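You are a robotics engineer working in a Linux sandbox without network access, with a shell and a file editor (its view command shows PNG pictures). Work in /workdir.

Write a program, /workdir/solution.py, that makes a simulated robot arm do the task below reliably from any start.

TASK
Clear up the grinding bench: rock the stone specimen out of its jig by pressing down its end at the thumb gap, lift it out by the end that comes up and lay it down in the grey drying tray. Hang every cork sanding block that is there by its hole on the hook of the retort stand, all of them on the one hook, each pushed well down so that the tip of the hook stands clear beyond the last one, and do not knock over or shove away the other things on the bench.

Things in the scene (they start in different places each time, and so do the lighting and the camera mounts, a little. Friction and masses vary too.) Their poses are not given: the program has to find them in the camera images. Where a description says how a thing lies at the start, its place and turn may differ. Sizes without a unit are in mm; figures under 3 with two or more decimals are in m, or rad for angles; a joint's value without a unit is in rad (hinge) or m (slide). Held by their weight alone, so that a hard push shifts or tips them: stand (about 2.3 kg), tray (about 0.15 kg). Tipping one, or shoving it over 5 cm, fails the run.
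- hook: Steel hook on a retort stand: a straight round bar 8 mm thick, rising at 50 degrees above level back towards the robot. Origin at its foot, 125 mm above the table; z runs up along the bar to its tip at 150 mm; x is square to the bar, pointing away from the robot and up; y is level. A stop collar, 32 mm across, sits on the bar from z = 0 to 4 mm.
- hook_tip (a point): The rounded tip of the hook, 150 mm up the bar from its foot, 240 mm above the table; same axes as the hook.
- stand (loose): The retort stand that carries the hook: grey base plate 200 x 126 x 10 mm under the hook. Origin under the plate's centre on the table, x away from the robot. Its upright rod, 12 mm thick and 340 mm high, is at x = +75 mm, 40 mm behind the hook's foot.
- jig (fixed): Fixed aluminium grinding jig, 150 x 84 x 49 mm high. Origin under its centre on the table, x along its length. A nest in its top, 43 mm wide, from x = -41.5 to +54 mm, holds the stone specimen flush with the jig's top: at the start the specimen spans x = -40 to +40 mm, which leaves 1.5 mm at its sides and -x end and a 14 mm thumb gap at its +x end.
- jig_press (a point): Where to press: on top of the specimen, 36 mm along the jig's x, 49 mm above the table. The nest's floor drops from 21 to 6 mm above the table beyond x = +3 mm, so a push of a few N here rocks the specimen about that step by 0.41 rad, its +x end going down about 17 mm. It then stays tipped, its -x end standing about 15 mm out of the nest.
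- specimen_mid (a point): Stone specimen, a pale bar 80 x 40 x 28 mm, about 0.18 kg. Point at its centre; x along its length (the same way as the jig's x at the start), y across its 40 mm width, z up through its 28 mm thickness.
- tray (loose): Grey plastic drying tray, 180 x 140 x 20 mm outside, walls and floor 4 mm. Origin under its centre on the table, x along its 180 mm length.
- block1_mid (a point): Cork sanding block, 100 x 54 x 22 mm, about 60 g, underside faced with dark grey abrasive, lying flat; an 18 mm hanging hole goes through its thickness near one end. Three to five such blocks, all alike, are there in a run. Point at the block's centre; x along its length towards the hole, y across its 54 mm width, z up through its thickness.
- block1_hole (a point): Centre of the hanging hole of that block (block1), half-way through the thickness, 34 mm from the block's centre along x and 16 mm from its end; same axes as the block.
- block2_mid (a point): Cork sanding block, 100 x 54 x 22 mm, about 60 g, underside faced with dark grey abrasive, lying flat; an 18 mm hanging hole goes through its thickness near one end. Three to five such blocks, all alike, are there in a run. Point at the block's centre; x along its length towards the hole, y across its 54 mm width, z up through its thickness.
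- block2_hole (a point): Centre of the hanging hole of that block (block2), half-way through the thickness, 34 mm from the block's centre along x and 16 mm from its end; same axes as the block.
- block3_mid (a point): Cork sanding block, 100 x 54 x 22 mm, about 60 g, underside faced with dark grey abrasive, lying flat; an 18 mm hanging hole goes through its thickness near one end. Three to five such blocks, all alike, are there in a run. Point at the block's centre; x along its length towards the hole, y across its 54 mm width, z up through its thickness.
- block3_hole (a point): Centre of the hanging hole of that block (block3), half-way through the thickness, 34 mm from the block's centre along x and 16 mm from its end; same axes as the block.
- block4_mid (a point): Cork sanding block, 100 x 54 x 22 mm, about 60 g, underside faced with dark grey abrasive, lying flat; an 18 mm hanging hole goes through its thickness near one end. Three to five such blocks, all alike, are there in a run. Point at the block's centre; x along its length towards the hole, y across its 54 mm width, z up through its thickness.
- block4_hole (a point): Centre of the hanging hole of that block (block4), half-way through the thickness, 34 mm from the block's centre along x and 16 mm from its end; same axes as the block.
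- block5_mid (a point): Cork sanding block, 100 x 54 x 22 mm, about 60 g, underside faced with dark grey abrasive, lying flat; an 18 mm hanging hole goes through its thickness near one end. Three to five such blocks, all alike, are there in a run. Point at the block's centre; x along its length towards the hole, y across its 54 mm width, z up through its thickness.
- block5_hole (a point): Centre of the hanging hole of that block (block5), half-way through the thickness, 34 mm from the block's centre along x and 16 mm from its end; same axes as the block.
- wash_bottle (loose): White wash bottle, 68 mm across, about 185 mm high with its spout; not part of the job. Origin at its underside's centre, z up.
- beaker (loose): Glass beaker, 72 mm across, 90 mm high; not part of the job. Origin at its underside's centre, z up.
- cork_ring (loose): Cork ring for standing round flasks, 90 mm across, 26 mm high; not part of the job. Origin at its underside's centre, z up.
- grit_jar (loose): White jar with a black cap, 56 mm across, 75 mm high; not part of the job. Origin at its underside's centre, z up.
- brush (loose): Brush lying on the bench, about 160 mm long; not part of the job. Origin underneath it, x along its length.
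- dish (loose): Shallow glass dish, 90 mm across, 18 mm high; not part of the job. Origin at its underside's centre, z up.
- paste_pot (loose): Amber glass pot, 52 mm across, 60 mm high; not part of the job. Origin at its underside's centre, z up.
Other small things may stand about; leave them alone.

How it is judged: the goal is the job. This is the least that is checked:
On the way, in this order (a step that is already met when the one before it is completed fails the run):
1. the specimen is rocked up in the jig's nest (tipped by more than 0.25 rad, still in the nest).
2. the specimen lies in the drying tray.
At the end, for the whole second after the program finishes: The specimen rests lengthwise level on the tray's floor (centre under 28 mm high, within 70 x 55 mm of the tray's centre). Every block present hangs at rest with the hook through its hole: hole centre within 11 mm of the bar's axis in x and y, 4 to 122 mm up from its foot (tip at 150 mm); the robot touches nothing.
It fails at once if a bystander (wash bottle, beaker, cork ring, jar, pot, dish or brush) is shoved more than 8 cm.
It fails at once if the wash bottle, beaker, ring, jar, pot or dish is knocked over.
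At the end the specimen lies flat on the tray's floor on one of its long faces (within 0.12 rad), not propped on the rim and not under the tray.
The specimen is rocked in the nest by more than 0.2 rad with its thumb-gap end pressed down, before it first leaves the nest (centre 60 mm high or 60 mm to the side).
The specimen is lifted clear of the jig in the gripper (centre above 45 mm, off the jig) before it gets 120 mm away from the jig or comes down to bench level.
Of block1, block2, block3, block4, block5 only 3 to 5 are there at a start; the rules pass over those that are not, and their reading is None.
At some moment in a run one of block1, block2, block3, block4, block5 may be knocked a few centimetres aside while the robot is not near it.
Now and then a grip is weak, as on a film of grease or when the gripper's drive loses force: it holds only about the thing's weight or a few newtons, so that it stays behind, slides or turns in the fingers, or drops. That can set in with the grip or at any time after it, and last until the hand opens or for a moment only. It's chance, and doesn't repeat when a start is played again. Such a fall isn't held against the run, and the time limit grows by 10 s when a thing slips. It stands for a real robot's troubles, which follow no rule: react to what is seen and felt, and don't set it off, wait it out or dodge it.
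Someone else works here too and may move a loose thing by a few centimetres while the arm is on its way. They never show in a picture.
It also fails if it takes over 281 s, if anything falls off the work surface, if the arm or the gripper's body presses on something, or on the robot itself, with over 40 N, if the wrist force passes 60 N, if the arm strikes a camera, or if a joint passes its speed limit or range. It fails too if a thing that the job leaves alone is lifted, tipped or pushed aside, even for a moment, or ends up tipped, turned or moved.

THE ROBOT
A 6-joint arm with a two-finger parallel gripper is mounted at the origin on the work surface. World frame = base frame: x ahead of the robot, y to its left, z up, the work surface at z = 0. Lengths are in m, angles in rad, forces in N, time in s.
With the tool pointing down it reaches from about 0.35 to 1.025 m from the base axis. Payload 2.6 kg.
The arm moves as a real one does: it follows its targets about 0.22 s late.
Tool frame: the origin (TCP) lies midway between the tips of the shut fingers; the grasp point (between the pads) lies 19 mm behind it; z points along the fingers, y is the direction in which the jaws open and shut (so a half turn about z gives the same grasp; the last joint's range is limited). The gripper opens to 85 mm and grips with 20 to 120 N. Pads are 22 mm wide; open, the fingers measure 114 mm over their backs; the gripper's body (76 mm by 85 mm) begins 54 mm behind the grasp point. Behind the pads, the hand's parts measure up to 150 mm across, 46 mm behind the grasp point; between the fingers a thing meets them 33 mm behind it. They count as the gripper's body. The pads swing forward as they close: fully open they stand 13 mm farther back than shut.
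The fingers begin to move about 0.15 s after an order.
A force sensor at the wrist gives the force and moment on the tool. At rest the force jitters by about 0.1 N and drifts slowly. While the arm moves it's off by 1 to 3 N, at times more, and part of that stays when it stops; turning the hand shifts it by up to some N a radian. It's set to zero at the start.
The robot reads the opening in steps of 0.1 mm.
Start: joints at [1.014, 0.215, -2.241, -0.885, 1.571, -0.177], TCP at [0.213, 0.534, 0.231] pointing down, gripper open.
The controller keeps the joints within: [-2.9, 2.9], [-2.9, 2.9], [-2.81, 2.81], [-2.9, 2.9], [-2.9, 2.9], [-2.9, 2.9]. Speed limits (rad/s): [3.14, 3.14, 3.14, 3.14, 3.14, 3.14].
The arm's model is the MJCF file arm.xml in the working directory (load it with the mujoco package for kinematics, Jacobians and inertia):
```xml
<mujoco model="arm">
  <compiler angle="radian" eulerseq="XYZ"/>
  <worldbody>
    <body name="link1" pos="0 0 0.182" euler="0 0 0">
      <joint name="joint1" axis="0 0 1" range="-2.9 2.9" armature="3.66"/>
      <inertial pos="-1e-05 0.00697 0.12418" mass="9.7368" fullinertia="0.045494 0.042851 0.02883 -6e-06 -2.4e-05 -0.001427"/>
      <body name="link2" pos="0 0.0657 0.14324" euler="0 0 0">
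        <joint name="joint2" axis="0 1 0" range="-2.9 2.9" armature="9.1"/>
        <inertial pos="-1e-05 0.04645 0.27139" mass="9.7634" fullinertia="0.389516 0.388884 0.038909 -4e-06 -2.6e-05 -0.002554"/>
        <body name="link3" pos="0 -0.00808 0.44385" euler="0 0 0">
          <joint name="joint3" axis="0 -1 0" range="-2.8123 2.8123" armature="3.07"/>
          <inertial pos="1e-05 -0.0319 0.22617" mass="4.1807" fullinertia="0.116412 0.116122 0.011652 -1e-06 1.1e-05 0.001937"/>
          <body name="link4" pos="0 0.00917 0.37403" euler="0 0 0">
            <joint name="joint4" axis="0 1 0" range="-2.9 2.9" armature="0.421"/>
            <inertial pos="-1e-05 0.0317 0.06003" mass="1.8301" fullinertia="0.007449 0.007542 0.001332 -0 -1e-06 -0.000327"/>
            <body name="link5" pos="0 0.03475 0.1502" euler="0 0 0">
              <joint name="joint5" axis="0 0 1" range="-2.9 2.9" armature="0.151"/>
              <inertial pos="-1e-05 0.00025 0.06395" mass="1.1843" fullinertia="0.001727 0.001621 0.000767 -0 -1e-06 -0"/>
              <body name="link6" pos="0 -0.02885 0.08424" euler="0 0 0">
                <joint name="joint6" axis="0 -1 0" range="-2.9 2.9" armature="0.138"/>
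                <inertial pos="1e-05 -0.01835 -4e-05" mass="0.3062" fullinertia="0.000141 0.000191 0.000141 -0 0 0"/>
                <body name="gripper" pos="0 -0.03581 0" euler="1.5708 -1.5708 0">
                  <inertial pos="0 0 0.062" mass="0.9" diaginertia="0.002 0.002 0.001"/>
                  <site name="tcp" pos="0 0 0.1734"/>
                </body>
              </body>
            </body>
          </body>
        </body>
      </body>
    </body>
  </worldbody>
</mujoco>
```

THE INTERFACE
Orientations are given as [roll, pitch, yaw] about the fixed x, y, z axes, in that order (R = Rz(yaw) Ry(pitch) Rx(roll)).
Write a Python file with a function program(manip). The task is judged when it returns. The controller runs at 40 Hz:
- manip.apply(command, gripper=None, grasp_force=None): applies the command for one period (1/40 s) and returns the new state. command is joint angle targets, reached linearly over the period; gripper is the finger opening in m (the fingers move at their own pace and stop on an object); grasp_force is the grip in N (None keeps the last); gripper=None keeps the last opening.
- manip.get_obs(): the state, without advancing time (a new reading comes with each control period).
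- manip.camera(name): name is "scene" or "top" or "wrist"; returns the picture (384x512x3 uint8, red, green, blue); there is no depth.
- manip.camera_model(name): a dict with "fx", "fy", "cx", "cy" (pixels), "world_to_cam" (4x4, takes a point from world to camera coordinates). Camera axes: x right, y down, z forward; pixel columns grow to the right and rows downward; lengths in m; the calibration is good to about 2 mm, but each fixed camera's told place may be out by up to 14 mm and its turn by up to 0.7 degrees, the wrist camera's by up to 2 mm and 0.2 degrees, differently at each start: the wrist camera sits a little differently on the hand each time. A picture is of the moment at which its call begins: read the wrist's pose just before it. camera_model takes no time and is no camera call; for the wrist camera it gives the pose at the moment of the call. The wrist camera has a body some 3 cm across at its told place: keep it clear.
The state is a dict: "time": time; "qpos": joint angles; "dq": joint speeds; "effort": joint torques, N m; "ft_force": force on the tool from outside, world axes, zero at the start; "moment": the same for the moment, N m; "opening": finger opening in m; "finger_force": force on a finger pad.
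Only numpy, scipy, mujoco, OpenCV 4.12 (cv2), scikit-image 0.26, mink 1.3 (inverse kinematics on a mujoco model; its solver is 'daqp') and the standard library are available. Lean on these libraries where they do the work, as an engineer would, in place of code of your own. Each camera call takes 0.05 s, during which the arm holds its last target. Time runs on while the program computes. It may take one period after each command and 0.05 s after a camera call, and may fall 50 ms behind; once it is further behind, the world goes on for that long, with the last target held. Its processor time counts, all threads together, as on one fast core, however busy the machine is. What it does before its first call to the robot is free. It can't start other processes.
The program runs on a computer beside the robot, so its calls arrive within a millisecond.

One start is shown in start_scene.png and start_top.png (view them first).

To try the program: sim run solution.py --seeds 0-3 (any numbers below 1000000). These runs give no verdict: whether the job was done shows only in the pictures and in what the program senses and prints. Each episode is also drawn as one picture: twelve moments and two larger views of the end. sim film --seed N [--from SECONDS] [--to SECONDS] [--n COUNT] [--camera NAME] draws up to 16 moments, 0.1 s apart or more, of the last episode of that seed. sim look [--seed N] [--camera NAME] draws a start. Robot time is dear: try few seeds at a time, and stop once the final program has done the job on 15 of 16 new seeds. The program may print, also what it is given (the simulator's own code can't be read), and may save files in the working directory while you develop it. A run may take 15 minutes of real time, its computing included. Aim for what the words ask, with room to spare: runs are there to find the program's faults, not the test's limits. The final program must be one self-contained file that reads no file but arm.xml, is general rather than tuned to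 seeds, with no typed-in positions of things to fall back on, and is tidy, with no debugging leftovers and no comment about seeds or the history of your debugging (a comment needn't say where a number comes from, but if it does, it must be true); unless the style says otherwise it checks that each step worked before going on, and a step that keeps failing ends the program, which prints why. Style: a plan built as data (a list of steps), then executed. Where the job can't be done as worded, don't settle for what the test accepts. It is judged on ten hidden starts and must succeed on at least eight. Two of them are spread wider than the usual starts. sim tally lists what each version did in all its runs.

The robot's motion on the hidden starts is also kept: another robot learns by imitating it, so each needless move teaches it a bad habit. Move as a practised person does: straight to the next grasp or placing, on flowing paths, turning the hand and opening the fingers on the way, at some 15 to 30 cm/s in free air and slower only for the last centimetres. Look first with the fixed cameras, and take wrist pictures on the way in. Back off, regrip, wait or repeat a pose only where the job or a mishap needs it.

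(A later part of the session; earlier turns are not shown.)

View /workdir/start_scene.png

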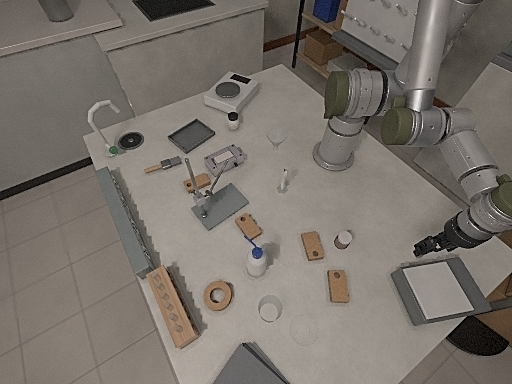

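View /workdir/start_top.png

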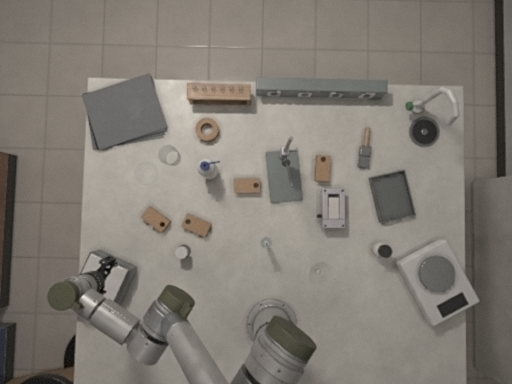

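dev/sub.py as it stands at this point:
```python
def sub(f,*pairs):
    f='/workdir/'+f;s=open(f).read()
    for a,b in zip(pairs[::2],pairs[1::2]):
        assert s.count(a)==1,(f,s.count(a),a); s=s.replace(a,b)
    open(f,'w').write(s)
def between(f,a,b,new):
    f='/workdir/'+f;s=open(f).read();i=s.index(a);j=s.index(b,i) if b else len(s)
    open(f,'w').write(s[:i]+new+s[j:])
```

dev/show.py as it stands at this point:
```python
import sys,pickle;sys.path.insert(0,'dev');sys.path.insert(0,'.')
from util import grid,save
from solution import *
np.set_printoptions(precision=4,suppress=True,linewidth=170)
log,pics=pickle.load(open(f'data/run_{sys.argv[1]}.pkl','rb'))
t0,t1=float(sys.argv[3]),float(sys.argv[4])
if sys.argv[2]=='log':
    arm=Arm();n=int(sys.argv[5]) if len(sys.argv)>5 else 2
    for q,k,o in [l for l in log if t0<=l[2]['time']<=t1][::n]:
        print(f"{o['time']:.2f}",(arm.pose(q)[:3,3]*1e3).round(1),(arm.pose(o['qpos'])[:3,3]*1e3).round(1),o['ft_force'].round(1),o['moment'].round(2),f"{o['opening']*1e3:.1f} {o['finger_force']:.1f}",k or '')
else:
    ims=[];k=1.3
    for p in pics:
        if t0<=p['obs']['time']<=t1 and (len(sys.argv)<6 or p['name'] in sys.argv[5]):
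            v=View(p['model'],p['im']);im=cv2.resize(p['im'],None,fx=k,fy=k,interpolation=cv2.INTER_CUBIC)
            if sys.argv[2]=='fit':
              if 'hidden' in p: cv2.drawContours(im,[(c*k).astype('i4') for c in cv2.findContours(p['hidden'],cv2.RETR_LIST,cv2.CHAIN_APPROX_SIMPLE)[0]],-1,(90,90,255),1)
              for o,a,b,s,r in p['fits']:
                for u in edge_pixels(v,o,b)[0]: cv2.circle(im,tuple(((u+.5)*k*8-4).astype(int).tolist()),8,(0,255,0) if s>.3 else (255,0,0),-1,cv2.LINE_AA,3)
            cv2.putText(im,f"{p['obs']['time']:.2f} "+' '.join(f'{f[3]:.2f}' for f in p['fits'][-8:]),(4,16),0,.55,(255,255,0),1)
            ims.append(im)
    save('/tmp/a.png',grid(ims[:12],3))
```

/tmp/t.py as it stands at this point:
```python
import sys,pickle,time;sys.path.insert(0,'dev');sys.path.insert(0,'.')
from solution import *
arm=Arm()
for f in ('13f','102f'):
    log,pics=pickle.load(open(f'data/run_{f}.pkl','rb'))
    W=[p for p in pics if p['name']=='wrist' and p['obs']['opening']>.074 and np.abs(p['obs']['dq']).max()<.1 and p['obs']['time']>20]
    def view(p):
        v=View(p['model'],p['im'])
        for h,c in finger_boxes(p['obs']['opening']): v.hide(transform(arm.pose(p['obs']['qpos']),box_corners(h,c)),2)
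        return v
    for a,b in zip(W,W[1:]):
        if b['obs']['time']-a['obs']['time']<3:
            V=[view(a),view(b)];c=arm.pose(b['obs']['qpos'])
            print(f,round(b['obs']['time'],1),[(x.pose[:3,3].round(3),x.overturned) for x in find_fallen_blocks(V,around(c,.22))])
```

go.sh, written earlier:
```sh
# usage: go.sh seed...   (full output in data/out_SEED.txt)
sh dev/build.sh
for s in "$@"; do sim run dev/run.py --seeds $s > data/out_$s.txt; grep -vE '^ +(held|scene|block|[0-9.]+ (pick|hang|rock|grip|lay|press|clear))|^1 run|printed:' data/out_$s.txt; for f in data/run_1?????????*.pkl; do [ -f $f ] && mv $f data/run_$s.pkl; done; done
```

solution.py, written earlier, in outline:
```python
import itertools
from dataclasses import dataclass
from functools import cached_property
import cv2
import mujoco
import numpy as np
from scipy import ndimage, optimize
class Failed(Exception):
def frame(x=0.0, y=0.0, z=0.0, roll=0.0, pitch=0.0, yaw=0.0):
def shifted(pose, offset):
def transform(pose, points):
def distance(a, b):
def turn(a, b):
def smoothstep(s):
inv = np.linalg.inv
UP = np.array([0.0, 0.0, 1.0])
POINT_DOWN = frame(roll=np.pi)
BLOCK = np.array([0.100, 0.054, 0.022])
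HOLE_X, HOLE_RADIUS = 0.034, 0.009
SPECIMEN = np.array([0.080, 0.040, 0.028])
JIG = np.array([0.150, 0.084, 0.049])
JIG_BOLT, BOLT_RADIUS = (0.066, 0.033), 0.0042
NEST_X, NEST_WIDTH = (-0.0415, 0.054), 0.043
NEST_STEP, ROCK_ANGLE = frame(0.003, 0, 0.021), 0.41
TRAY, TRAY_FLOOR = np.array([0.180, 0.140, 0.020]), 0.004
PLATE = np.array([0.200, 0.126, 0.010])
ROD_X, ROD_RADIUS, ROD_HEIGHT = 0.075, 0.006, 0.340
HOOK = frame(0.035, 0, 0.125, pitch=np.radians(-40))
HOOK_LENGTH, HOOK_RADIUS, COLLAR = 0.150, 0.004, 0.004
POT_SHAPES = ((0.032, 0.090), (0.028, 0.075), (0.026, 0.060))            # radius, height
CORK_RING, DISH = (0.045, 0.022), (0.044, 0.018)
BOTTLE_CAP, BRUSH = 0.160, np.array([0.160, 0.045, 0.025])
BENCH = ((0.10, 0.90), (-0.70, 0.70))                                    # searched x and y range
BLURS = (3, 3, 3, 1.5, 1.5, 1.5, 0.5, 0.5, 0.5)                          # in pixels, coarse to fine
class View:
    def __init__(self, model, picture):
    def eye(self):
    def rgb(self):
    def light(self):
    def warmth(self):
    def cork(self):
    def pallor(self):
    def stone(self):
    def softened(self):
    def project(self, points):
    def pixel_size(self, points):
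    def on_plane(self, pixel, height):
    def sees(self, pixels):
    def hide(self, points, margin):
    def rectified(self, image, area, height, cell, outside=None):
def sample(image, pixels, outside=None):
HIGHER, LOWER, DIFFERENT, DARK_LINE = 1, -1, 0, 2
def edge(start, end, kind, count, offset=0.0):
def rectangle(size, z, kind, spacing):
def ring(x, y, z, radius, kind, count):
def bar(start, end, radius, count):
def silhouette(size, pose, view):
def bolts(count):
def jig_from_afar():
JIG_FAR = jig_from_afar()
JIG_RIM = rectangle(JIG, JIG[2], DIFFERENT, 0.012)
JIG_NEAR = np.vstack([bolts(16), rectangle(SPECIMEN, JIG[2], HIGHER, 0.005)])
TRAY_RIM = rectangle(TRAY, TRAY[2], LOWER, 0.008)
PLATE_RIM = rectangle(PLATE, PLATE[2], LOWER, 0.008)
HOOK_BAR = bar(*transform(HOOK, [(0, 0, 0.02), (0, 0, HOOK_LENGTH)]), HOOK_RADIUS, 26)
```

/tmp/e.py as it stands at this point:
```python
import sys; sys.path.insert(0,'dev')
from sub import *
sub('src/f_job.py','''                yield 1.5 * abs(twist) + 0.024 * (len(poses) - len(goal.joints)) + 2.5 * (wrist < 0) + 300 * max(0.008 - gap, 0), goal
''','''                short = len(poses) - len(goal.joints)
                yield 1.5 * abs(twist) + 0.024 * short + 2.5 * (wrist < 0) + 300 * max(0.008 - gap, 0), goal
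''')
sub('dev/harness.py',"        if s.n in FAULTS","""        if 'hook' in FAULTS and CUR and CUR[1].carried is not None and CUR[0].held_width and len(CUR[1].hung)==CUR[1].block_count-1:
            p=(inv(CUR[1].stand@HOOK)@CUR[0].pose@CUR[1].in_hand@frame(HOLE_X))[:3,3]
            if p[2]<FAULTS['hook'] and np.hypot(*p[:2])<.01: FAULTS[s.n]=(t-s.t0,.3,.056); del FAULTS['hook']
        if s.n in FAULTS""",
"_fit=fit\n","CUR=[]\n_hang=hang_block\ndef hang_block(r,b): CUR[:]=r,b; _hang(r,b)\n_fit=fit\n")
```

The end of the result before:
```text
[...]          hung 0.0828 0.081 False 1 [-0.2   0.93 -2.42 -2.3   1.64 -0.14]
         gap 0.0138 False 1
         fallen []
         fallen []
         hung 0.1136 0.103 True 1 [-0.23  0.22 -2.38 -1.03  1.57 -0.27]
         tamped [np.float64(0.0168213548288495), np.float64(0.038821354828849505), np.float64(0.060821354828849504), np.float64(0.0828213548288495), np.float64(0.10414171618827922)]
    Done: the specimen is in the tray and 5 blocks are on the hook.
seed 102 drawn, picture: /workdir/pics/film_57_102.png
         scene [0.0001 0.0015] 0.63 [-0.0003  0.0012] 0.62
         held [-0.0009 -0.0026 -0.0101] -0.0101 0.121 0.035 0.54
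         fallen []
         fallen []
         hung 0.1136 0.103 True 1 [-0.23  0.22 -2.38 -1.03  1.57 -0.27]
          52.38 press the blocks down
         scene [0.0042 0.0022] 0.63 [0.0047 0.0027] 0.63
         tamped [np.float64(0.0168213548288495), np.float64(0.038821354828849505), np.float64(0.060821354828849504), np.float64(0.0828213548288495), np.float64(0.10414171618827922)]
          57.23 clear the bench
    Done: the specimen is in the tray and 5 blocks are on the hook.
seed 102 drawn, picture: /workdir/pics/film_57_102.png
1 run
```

```bash
cd /workdir && sim film --seed 102 --from 46 --to 60 --n 12
```

```text
picture: /workdir/pics/part_4_102.png
```

View /workdir/pics/part_4_102.png

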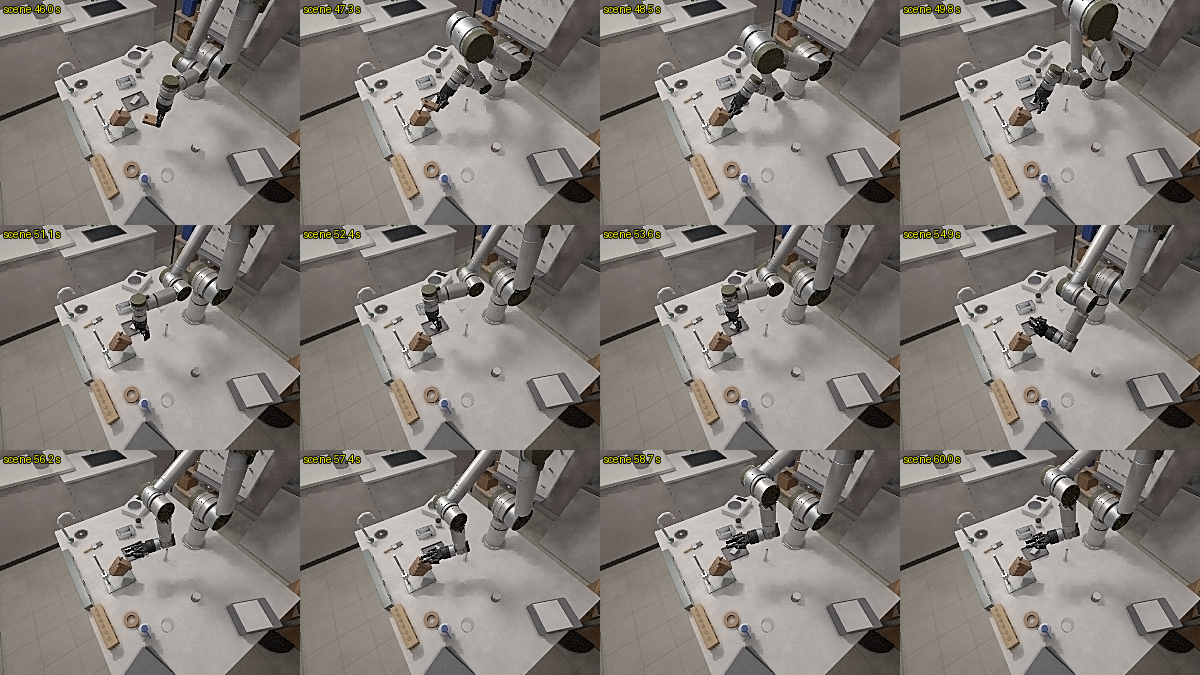

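```bash
cd /workdir && cat > /tmp/e.py <<'EOF'
import sys; sys.path.insert(0,'dev')
from sub import *
sub('dev/harness.py',"def hang_block(r,b): CUR[:]=r,b; _hang(r,b)","""def hang_block(r,b):
    CUR[:]=r,b
    if 'miss' in FAULTS and len(b.hung)==1: b.stand=b.stand@frame(y=FAULTS.pop('miss'))
    _hang(r,b)""")
EOF
python /tmp/e.py; FAULTS="('miss',0.014)," sh dev/go.sh 106; cat data/out_106.txt | head -70
```

```text
seed 106: ran (44.31 s, 1.78 s of it while the program computed)
  peaks (forces smoothed over 0.04 s; joint_speed as a share of its limit): {'wrist_N': 49.82, 'joint_speed': 0.64}
         specimen held 0.51 [0.34 0.24]
         laid 0.66 [0.005 0.001 0.018]
         gap 0.04 False 1
    15.5 s, pick block 1: the fingers landed on something
         gap 0.0235 False 1
         hook [0.0029 0.0013 0.    ] 0.4 0.49
         hung 0.0687 0.015 False 1 [-0.09  0.96 -2.4  -2.32  1.57 -0.03]
         gap 0.04 False 1
    29.8 s, hang block 2: the hook missed the hole
         hook [ 0.0007 -0.014   0.    ] 0.48 0.55
         hung 0.0642 0.037 False 1 [-0.09  0.97 -2.39 -2.32  1.55  0.02]
         gap 0.0027 False 1
         hung 0.0675 0.059 False 1 [-0.08  0.96 -2.39 -2.31  1.55  0.02]
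    Done: the specimen is in the tray and 3 blocks are on the hook.
seed 106 drawn, picture: /workdir/pics/film_58_106.png
seed 106: ran (44.31 s, 1.78 s of it while the program computed)
  peaks (forces smoothed over 0.04 s; joint_speed as a share of its limit): {'wrist_N': 49.82, 'joint_speed': 0.64}
  printed:
          0.05 rock the specimen
          5.19 grip the specimen
          6.69 lay the specimen in the tray
         specimen held 0.51 [0.34 0.24]
         laid 0.66 [0.005 0.001 0.018]
          10.74 pick block 1
         gap 0.04 False 1
         block [-0.0012  0.0028  0.    ] 0.001
         block [-0.0005 -0.0005  0.    ] 0.002
    15.5 s, pick block 1: the fingers landed on something
          15.5 pick block 1
         gap 0.0235 False 1
         block [-0.0001  0.0018  0.    ] 0.004
         block [-0.0006  0.0008  0.    ] 0.004
         scene [-0.0004  0.    ] 0.58 [0. 0.] 0.58
         held [ 0.     -0.0004 -0.    ] 0.0004 -0.004 -0.018 0.58
          18.73 hang block 1
         held [-0.0002 -0.0002  0.    ] 0.0003 -0.005 -0.003 0.6
         held [ 0.0001 -0.      0.    ] -0.0 -0.013 -0.002 0.6
         hook [0.0029 0.0013 0.    ] 0.4 0.49
         held [-0.0001  0.      0.    ] -0.0001 -0.014 0.001 0.61
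         scene [0. 0.] 0.57 [0. 0.] 0.57
         held [-0.0001  0.0001 -0.    ] -0.0005 -0.021 0.002 0.61
         hung 0.0687 0.015 False 1 [-0.09  0.96 -2.4  -2.32  1.57 -0.03]
          23.26 pick block 2
         gap 0.04 False 1
         block [0.0022 0.0017 0.    ] 0.043
         block [-0.0003 -0.0015  0.    ] 0.005
         scene [-0.0004  0.0006] 0.59 [-0.     0.001] 0.59
         held [0.0004 0.0003 0.    ] 0.0009 0.005 -0.006 0.56
          26.75 hang block 2
         held [-0.0001  0.      0.    ] 0.0002 -0.008 -0.003 0.6
         scene [0.     0.0011] 0.61 [-0.0003  0.0007] 0.62
         held [-0.0009 -0.      0.    ] 0.001 0.018 0.003 0.6
         scene [0.     0.0011] 0.6 [-0.      0.0013] 0.6
    29.8 s, hang block 2: the hook missed the hole
          29.82 pick block 2
         held [0.0003 0.     0.    ] 0.0028 0.027 -0.002 0.52
          29.82 hang block 2
         held [-0.0009 -0.      0.    ] 0.0009 0.016 0.003 0.59
         held [ 0.0006  0.     -0.    ] 0.0005 -0.005 0.001 0.54
         hook [ 0.0007 -0.014   0.    ] 0.48 0.55
         held [-0.0008 -0.      0.    ] 0.0007 0.016 -0.001 0.59
         scene [0.002  0.0011] 0.57 [0.002 0.001] 0.57
         held [ 0.0001  0.0002 -0.    ] 0.0007 -0.001 0.003 0.57
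         hung 0.0642 0.037 False 1 [-0.09  0.97 -2.39 -2.32  1.55  0.02]
          33.23 pick block 3
         gap 0.0027 False 1
         block [-0.0035  0.0038  0.    ] 0.004
         block [-0.0007 -0.001   0.    ] 0.008
         scene [0.0015 0.0026] 0.59 [0.0018 0.0013] 0.59
         held [-0.0004  0.0001 -0.    ] 0.0012 0.005 -0.012 0.58
          36.98 hang block 3
         held [-0.0001 -0.0001 -0.    ] 0.0007 -0.002 -0.002 0.53
         scene [ 0.     -0.0011] 0.55 [ 0.    -0.001] 0.56
         held [-0.0005  0.0001 -0.    ] 0.0011 0.011 0.002 0.56
         scene [ 0.     -0.0015] 0.57 [ 0.     -0.0013] 0.57
         held [ 0.0011  0.0002 -0.    ] 0.0013 0.007 0.006 0.58
         hung 0.0675 0.059 False 1 [-0.08  0.96 -2.39 -2.31  1.55  0.02]
          41.48 press the blocks down
          41.48 clear the bench
    Done: the specimen is in the tray and 3 blocks are on the hook.
seed 106 drawn, picture: /workdir/pics/film_58_106.png
1 run
```

```bash
cd /workdir && python dev/show.py 106 log 13.6 16.2 2; python dev/show.py 106 fit 12 19
```

View /tmp/a.png

```text
13.60 [410.5  51.1 242. ] [419.1 -13.5 261.2] [-0.3 -1.7 -0.5] [-0.06  0.01 -0.02] 65.0 0.0 
13.65 [409.   65.4 237.7] [417.8   1.  259. ] [-0.8 -1.7 -0.8] [-0.1   0.03 -0.03] 65.0 0.0 
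13.70 [407.8  79.5 232.8] [417.2  15.7 257.5] [-0.9 -1.   1.2] [-0.04  0.03 -0.01] 65.0 0.0 
13.75 [406.2  93.6 227.7] [416.4  29.9 254.5] [-0.  -2.6  1.3] [-0.09  0.01 -0.01] 65.0 0.0 
13.80 [404.8 107.5 222.2] [415.1  44.4 250.5] [-0.3 -2.4 -0.5] [-0.09  0.06 -0.01] 65.0 0.0 
13.85 [403.5 121.2 216.2] [414.   58.7 246.2] [ 0.4 -2.5  0.3] [-0.09  0.04 -0.01] 65.0 0.0 
13.90 [402.1 134.8 210. ] [413.   72.8 241.5] [-0.2 -2.  -0.1] [-0.09  0.04 -0.01] 65.0 0.0 
13.95 [400.7 148.1 203.2] [411.9  86.9 236.5] [ 0.3 -1.5  0.6] [-0.09  0.05 -0.  ] 65.0 0.0 
14.00 [399.4 161.2 196. ] [410.9 100.9 231.1] [-0.3 -2.3  0.4] [-0.1   0.05 -0.02] 65.0 0.0 
14.05 [398.1 174.  188.3] [409.9 114.7 225.3] [ 0.2 -2.8  0.8] [-0.11  0.04 -0.  ] 65.0 0.0 
14.10 [396.9 186.5 179.9] [409.  128.3 219.1] [ 0.4 -2.2  0.7] [-0.11  0.04 -0.01] 65.0 0.0 
14.15 [395.7 198.4 170.8] [408.1 141.7 212.5] [ 1.2 -2.3  0.6] [-0.11  0.03 -0.01] 65.0 0.0 
14.25 [394.6 209.2 160.9] [406.5 167.8 197.8] [ 0.7 -3.4  0.2] [-0.05  0.01 -0.  ] 65.0 0.0 
14.30 [393.6 218.  150.7] [404.9 178.7 189.4] [ 1.9 -2.1 -1.4] [-0.08  0.01 -0.01] 65.0 0.0 
14.35 [392.9 223.7 140.7] [403.8 188.1 182.8] [ 0.3 -1.5  0.3] [-0.1   0.07 -0.01] 65.0 0.0 
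14.40 [392.5 225.6 131.2] [403.9 197.2 176.5] [ 0.5 -1.6  1.6] [-0.06  0.02 -0.  ] 65.0 0.0 
14.45 [392.4 225.3 122.3] [403.6 205.1 168.6] [ 0.9 -0.9  1.1] [-0.06  0.02 -0.  ] 65.0 0.0 
14.50 [392.4 224.7 113.6] [403.2 211.5 159.8] [ 0.1 -1.6  0.4] [-0.05  0.03  0.01] 65.0 0.0 
14.55 [392.3 224.7 104.6] [402.7 215.9 150.5] [ 0.8 -1.5 -0.1] [-0.07  0.02 -0.01] 65.0 0.0 
14.60 [392.3 224.7  95.6] [402.4 218.7 141.2] [-0.4 -2.4  0.5] [-0.08  0.03  0.  ] 65.0 0.0 
14.65 [392.3 224.7  86.6] [402.2 220.5 132. ] [ 0.1 -1.7  0.5] [-0.08  0.03  0.  ] 65.0 0.0 
14.70 [392.3 224.7  77.6] [402.3 221.6 122.8] [ 0.2 -2.4  0.2] [-0.1   0.03  0.  ] 65.0 0.0 
14.80 [392.3 224.7  68.6] [402.5 222.8 104.3] [ 1.2 -2.   0.7] [-0.12  0.   -0.01] 65.0 0.0 
14.85 [392.2 224.7  59.6] [401.8 222.6  95.1] [ 0.8 -2.5 -0.4] [-0.13  0.01 -0.02] 65.0 0.0 
14.90 [392.1 224.5  50.6] [401.5 222.8  88.2] [-0.3 -2.8  0.9] [-0.13  0.03  0.  ] 65.0 0.0 
14.95 [392.  224.4  41.6] [401.6 223.1  81.6] [ 1.1 -1.2  1.4] [-0.07 -0.02 -0.01] 65.0 0.0 
15.00 [391.9 224.3  33.5] [400.4 222.7  73.6] [-0.2 -2.4  0.4] [-0.13  0.02 -0.01] 65.0 0.0 
15.05 [391.9 224.2  27.2] [399.6 222.6  65.2] [ 0.6 -2.4 -0.2] [-0.11  0.04 -0.01] 65.0 0.0 
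15.10 [391.9 224.2  23. ] [399.5 222.5  56.8] [ 0.6 -2.1 -0.1] [-0.11  0.    0.  ] 65.0 0.0 
15.15 [391.9 224.2  19.5] [399.2 222.4  48.5] [ 0.2 -1.9  0.1] [-0.11  0.01 -0.01] 65.0 0.0 
15.20 [392.  224.2  15.9] [398.8 222.3  41.2] [ 0.7 -2.3 -0.4] [-0.12  0.02 -0.  ] 65.0 0.0 
15.25 [392.  224.2  12. ] [398.7 222.2  35.1] [ 0.9 -2.3  0. ] [-0.12  0.01 -0.  ] 65.0 0.0 
15.30 [392.  224.2   8. ] [398.7 222.3  30.1] [ 0.4 -1.2  0.1] [-0.11  0.01 -0.  ] 65.0 0.0 
15.35 [392.  224.2   4. ] [398.8 222.4  25.7] [ 0.8 -1.7  0.7] [-0.11  0.02 -0.01] 65.0 0.0 
15.40 [392.  224.2   1. ] [398.9 222.4  21.4] [ 0.7 -2.2  0.3] [-0.12  0.02  0.  ] 65.0 0.0 
15.45 [392.  224.2  -0.2] [399.  222.4  17.3] [ 0.4 -2.1 -0.2] [-0.11  0.01 -0.01] 65.0 0.0 
15.50 [399.3 222.6  15.8] [399.7 222.9  15.3] [-9.5 -6.4 33.2] [-0.34  2.93  0.3 ] 65.0 17.0 
15.78 [399.3 222.6  17.5] [403.  223.8  16.6] [ 0.5 -2.3 -0. ] [-0.13  0.02 -0.  ] 65.0 0.0 
15.83 [399.4 222.6  20.8] [403.4 223.9  17.4] [ 0.5 -2.   0.9] [-0.08 -0.01 -0.  ] 65.0 0.2 
15.88 [399.3 222.6  26. ] [403.4 223.8  17.6] [ 0.4 -1.8  0.1] [-0.11  0.   -0.01] 65.0 0.1 
15.93 [399.3 222.6  33.2] [403.5 223.8  18.3] [ 0.6 -2.4 -0.2] [-0.11  0.02 -0.  ] 65.0 0.0 
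15.98 [399.2 222.6  42.2] [403.1 223.7  20.3] [ 1.  -2.1 -0.5] [-0.12 -0.01 -0.02] 65.0 0.0 
16.03 [399.1 222.6  52.8] [402.1 223.4  23.6] [ 0.3 -2.2 -0.6] [-0.14  0.03 -0.  ] 65.0 0.0 
16.08 [399.1 222.6  65.1] [401.6 223.2  28.7] [ 0.5 -2.2 -1.2] [-0.12  0.03  0.  ] 65.0 0.0 
16.13 [399.  222.6  71.6] [401.6 223.1  35.6] [ 1.1 -2.3 -0.7] [-0.13  0.02 -0.  ] 65.0 0.0 {'gripper': np.float64(0.06512982458985779)}
16.18 [398.9 222.5  84.7] [401.6 223.2  44.2] [ 1.  -2.5 -1.3] [-0.13  0.03 -0.  ] 65.0 0.0
```

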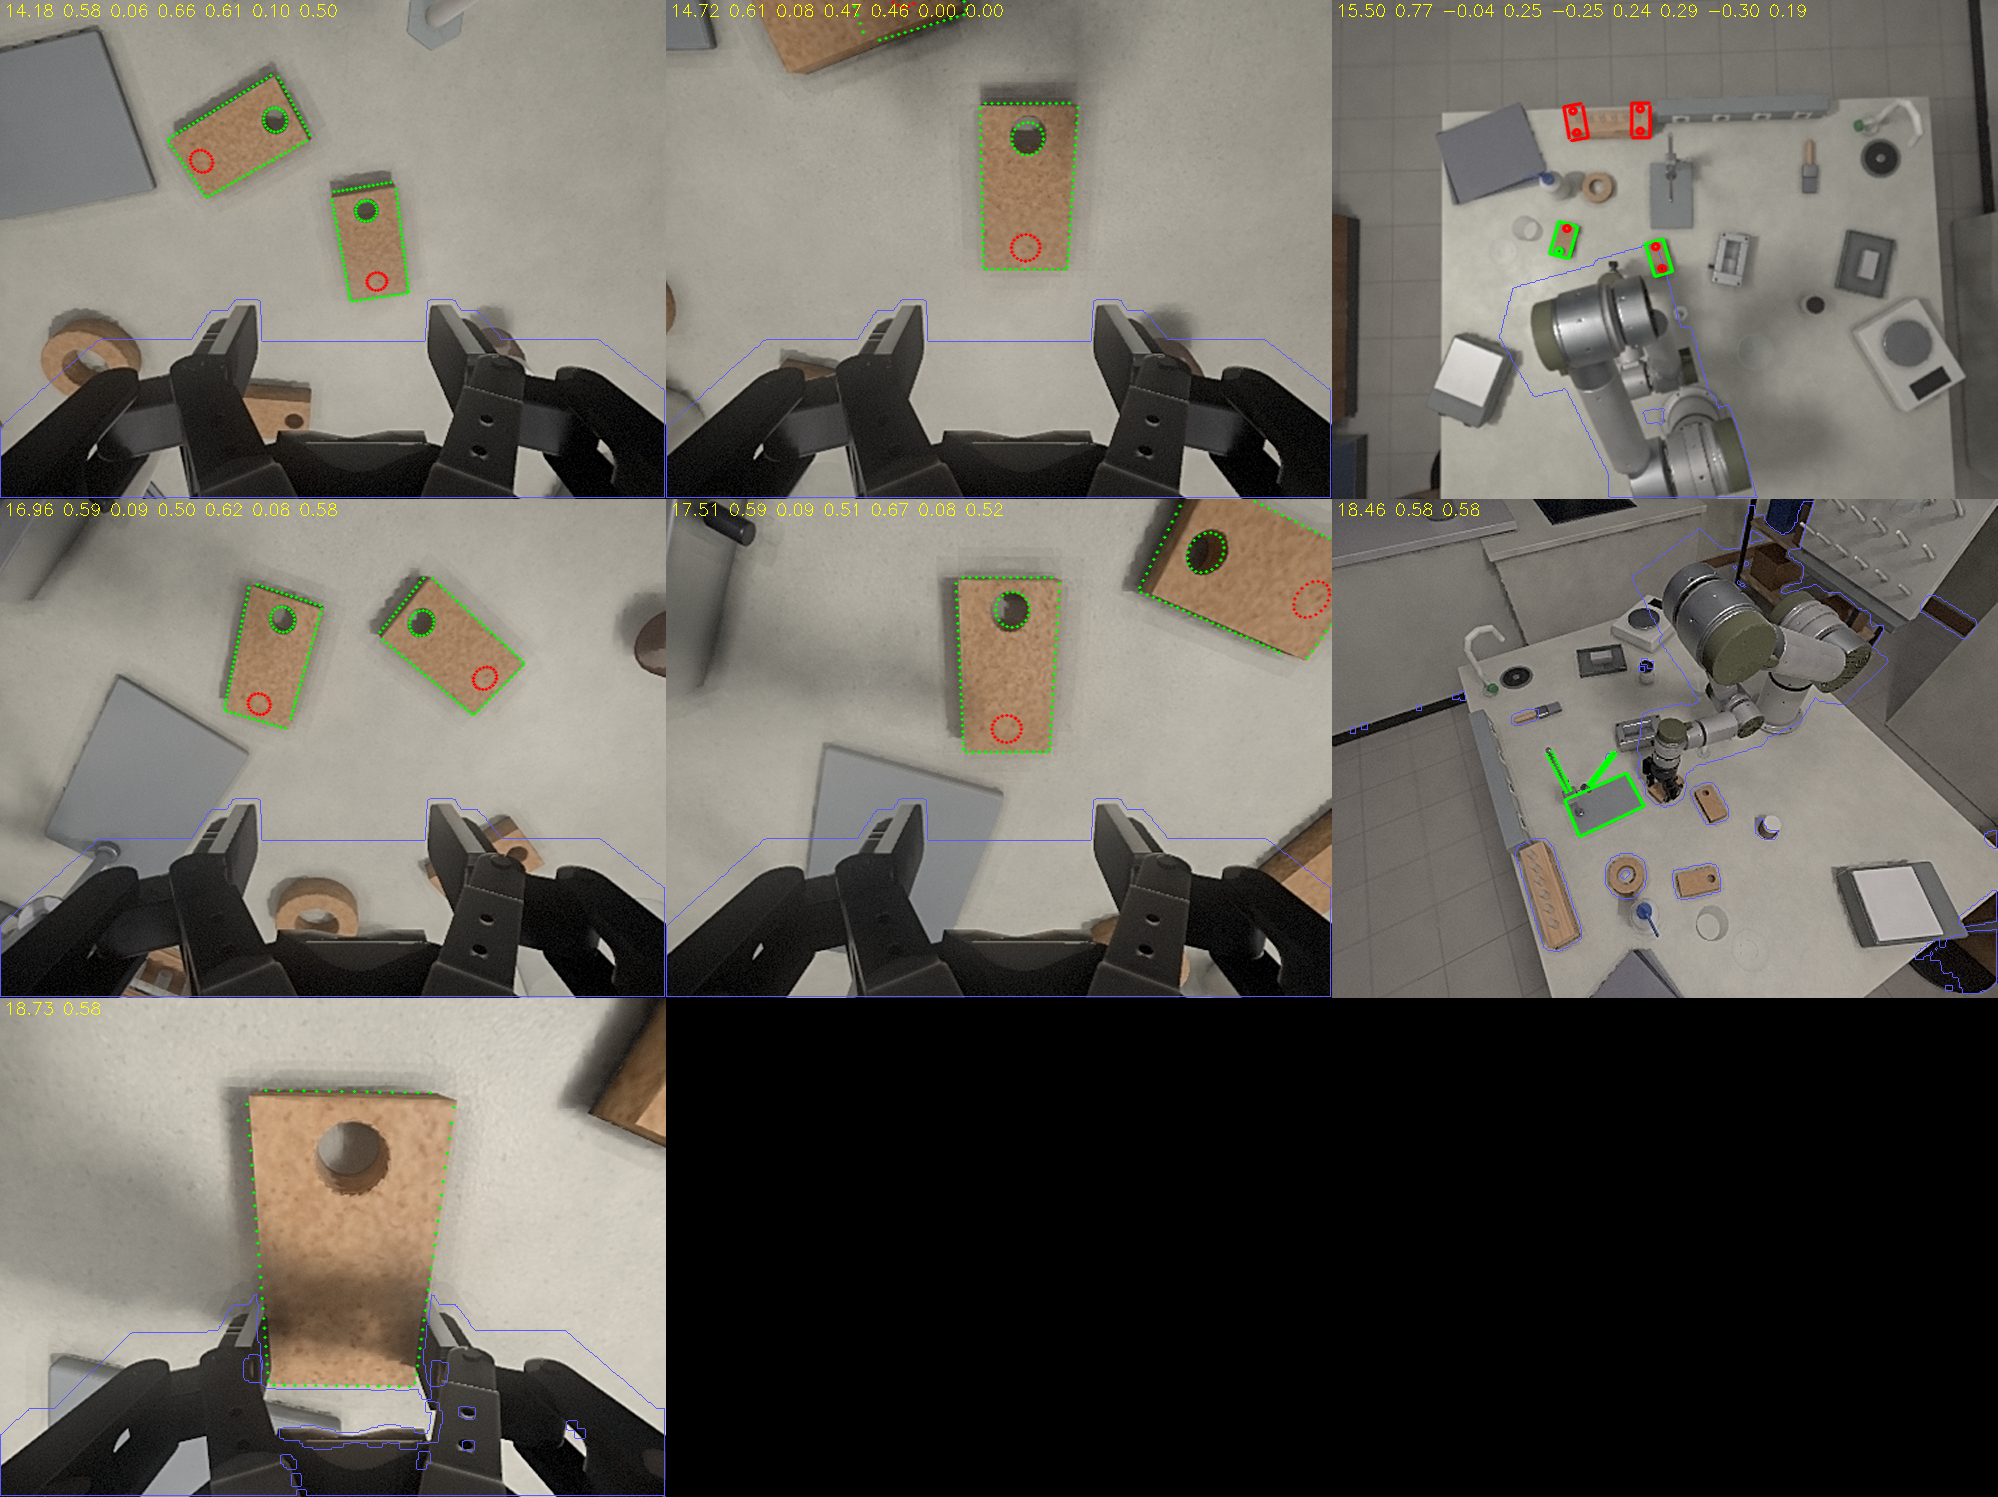

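```bash
cd /workdir && cat > /tmp/t.py <<'EOF'
import sys,pickle;sys.path.insert(0,'.')
from solution import *
np.set_printoptions(suppress=True,linewidth=200,precision=1)
log,pics=pickle.load(open('data/run_106.pkl','rb'))
T=np.array([o['time'] for q,k,o in log]);Q=np.array([q for q,k,o in log]);A=np.array([o['qpos'] for q,k,o in log])
for t,q,a,(_,_,o) in list(zip(T,Q,A,log))[::3]:
    if 13.8<t<16: print(round(t,2),q.round(2).tolist(),1e3*(q-a),1e3*np.array(o['dq']))
EOF
python /tmp/t.py; cat dev/show.py | head -30
```

```text
13.82 [-0.02, -0.08, -2.67, -1.04, 1.67, 1.85] [ 141.9  113.4  -46.8 -156.5   19.8  -30.3] [ 643.9  334.3 -229.1 -661.4   82.9 -169.7]
13.9 [0.03, -0.03, -2.67, -1.1, 1.67, 1.84] [ 142.7  135.4  -38.8 -166.4   16.1  -22.8] [ 652.7  446.5 -196.  -715.5   68.7 -138.9]
13.98 [0.07, 0.03, -2.68, -1.16, 1.67, 1.84] [ 142.5  155.8  -29.7 -173.    12.   -14.2] [ 655.   553.2 -155.7 -762.1   49.8 -102.7]
14.05 [0.12, 0.09, -2.68, -1.23, 1.67, 1.84] [ 140.6  174.9  -21.  -179.9    8.6   -7.3] [ 654.1  650.3 -110.8 -795.    30.7  -62.2]
14.12 [0.17, 0.16, -2.68, -1.3, 1.67, 1.84] [ 136.2  193.9  -14.2 -190.1    6.8   -3.7] [ 644.3  743.8  -67.3 -830.4   15.1  -31.9]
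14.25 [0.21, 0.24, -2.68, -1.38, 1.67, 1.84] [  97.5  171.1   -8.1 -159.8    5.4   -1.3] [ 580.2  878.7  -10.2 -864.6   18.4  -10.3]
14.32 [0.23, 0.32, -2.68, -1.46, 1.67, 1.85] [  88.7  191.5   -7.  -183.4    5.2    0.2] [ 447.3  719.3  -13.2 -736.7    1.2   -5.3]
14.4 [0.24, 0.39, -2.68, -1.53, 1.67, 1.85] [  66.7  208.4  -11.9 -200.9    4.9    2.6] [ 384.5  826.3   10.6 -862.9   -1.6   -0.5]
14.48 [0.24, 0.46, -2.69, -1.61, 1.67, 1.85] [  39.4  210.8  -18.6 -209.4    4.8    4.8] [ 288.8  910.1  -16.4 -927.7   -0.6    0.1]
14.55 [0.24, 0.53, -2.69, -1.68, 1.67, 1.85] [  22.5  210.7  -19.6 -211.     4.8    5.5] [ 160.6  929.8  -47.9 -960.2   -1.    -0.2]
14.62 [0.24, 0.6, -2.69, -1.75, 1.67, 1.85] [  13.8  211.   -16.4 -208.8    4.9    5.5] [  80.8  925.7  -48.3 -972.9   -0.2    0.4]
14.7 [0.24, 0.67, -2.69, -1.82, 1.67, 1.85] [   9.5  210.3  -11.4 -203.3    4.9    5.5] [  38.1  931.4  -30.1 -959.1   -0.6   -0.2]
14.82 [0.24, 0.74, -2.69, -1.88, 1.67, 1.85] [   7.   162.9   -5.9 -152.3    4.9    5.5] [   1.   847.     8.3 -757.5   -1.9    0.7]
14.9 [0.24, 0.8, -2.68, -1.94, 1.67, 1.85] [   6.2  173.8    0.4 -158.8    5.     4.7] [  22.2  679.8   15.  -723.1    5.     1.3]
14.98 [0.24, 0.87, -2.67, -2.0, 1.67, 1.85] [   5.4  182.3    8.1 -158.3    5.     3.5] [  -4.5  759.5   -3.  -714.8   -1.6    0.7]
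15.05 [0.24, 0.91, -2.66, -2.03, 1.67, 1.85] [   5.   169.8   14.3 -142.5    5.     2.9] [   0.8  798.1   68.1 -716.    -0.3   -1.2]
15.12 [0.24, 0.94, -2.66, -2.05, 1.67, 1.85] [   5.3  137.    13.4 -112.     5.1    2.9] [  -1.6  748.4   97.7 -622.1   -0.4   -0.3]
15.2 [0.24, 0.96, -2.65, -2.07, 1.67, 1.85] [  5.2 109.   11.6 -88.    5.    2.9] [  -1.2  593.2   89.2 -486.5   -0.3   -0.3]
15.28 [0.24, 0.99, -2.65, -2.09, 1.67, 1.85] [  5.2  95.5  11.4 -75.    5.1   2.9] [   2.4  454.    82.6 -381.5   -0.6    0.1]
15.35 [0.24, 1.01, -2.64, -2.11, 1.67, 1.85] [  5.1  88.8  11.9 -66.8   5.    2.9] [  -1.4  389.1   82.1 -319.9   -1.4   -0.1]
15.42 [0.24, 1.03, -2.64, -2.12, 1.67, 1.85] [  5.1  76.3  10.  -55.4   5.1   2.9] [   1.4  358.4   85.  -279.5    0.5    0.1]
15.5 [0.24, 0.97, -2.64, -2.08, 1.66, 1.84] [ 0.1 -6.4 -0.7  9.2 -1.   0. ] [   0.9  226.3   34.6 -335.6   33.5    1.5]
15.81 [0.24, 0.95, -2.65, -2.07, 1.66, 1.84] [ -0.1 -13.6  -9.   14.5  -1.   -0. ] [ -1.3 -51.7  -1.5  32.8  -2.2   0.2]
15.88 [0.24, 0.92, -2.65, -2.05, 1.66, 1.84] [  0.  -40.7 -15.9  33.9  -1.   -0. ] [ -1.2 -65.4  -1.6  91.7  -2.8  -0.6]
15.96 [0.24, 0.87, -2.66, -2.01, 1.66, 1.84] [  0.1 -82.3 -24.9  64.6  -0.9  -0. ] [  -3.8 -196.6  -50.7  179.9   -1.2   -1. ]
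import sys,pickle;sys.path.insert(0,'dev');sys.path.insert(0,'.')
from util import grid,save
from solution import *
np.set_printoptions(precision=4,suppress=True,linewidth=170)
log,pics=pickle.load(open(f'data/run_{sys.argv[1]}.pkl','rb'))
t0,t1=float(sys.argv[3]),float(sys.argv[4])
if sys.argv[2]=='log':
    arm=Arm();n=int(sys.argv[5]) if len(sys.argv)>5 else 2
    for q,k,o in [l for l in log if t0<=l[2]['time']<=t1][::n]:
        print(f"{o['time']:.2f}",(arm.pose(q)[:3,3]*1e3).round(1),(arm.pose(o['qpos'])[:3,3]*1e3).round(1),o['ft_force'].round(1),o['moment'].round(2),f"{o['opening']*1e3:.1f} {o['finger_force']:.1f}",k or '')
else:
    ims=[];k=1.3
    for p in pics:
        if t0<=p['obs']['time']<=t1 and (len(sys.argv)<6 or p['name'] in sys.argv[5]):
            v=View(p['model'],p['im']);im=cv2.resize(p['im'],None,fx=k,fy=k,interpolation=cv2.INTER_CUBIC)
            if sys.argv[2]=='fit':
              if 'hidden' in p: cv2.drawContours(im,[(c*k).astype('i4') for c in cv2.findContours(p['hidden'],cv2.RETR_LIST,cv2.CHAIN_APPROX_SIMPLE)[0]],-1,(90,90,255),1)
              for o,a,b,s,r in p['fits']:
                for u in edge_pixels(v,o,b)[0]: cv2.circle(im,tuple(((u+.5)*k*8-4).astype(int).tolist()),8,(0,255,0) if s>.3 else (255,0,0),-1,cv2.LINE_AA,3)
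            cv2.putText(im,f"{p['obs']['time']:.2f} "+' '.join(f'{f[3]:.2f}' for f in p['fits'][-8:]),(4,16),0,.55,(255,255,0),1)
            ims.append(im)
    save('/tmp/a.png',grid(ims[:12],3))
```

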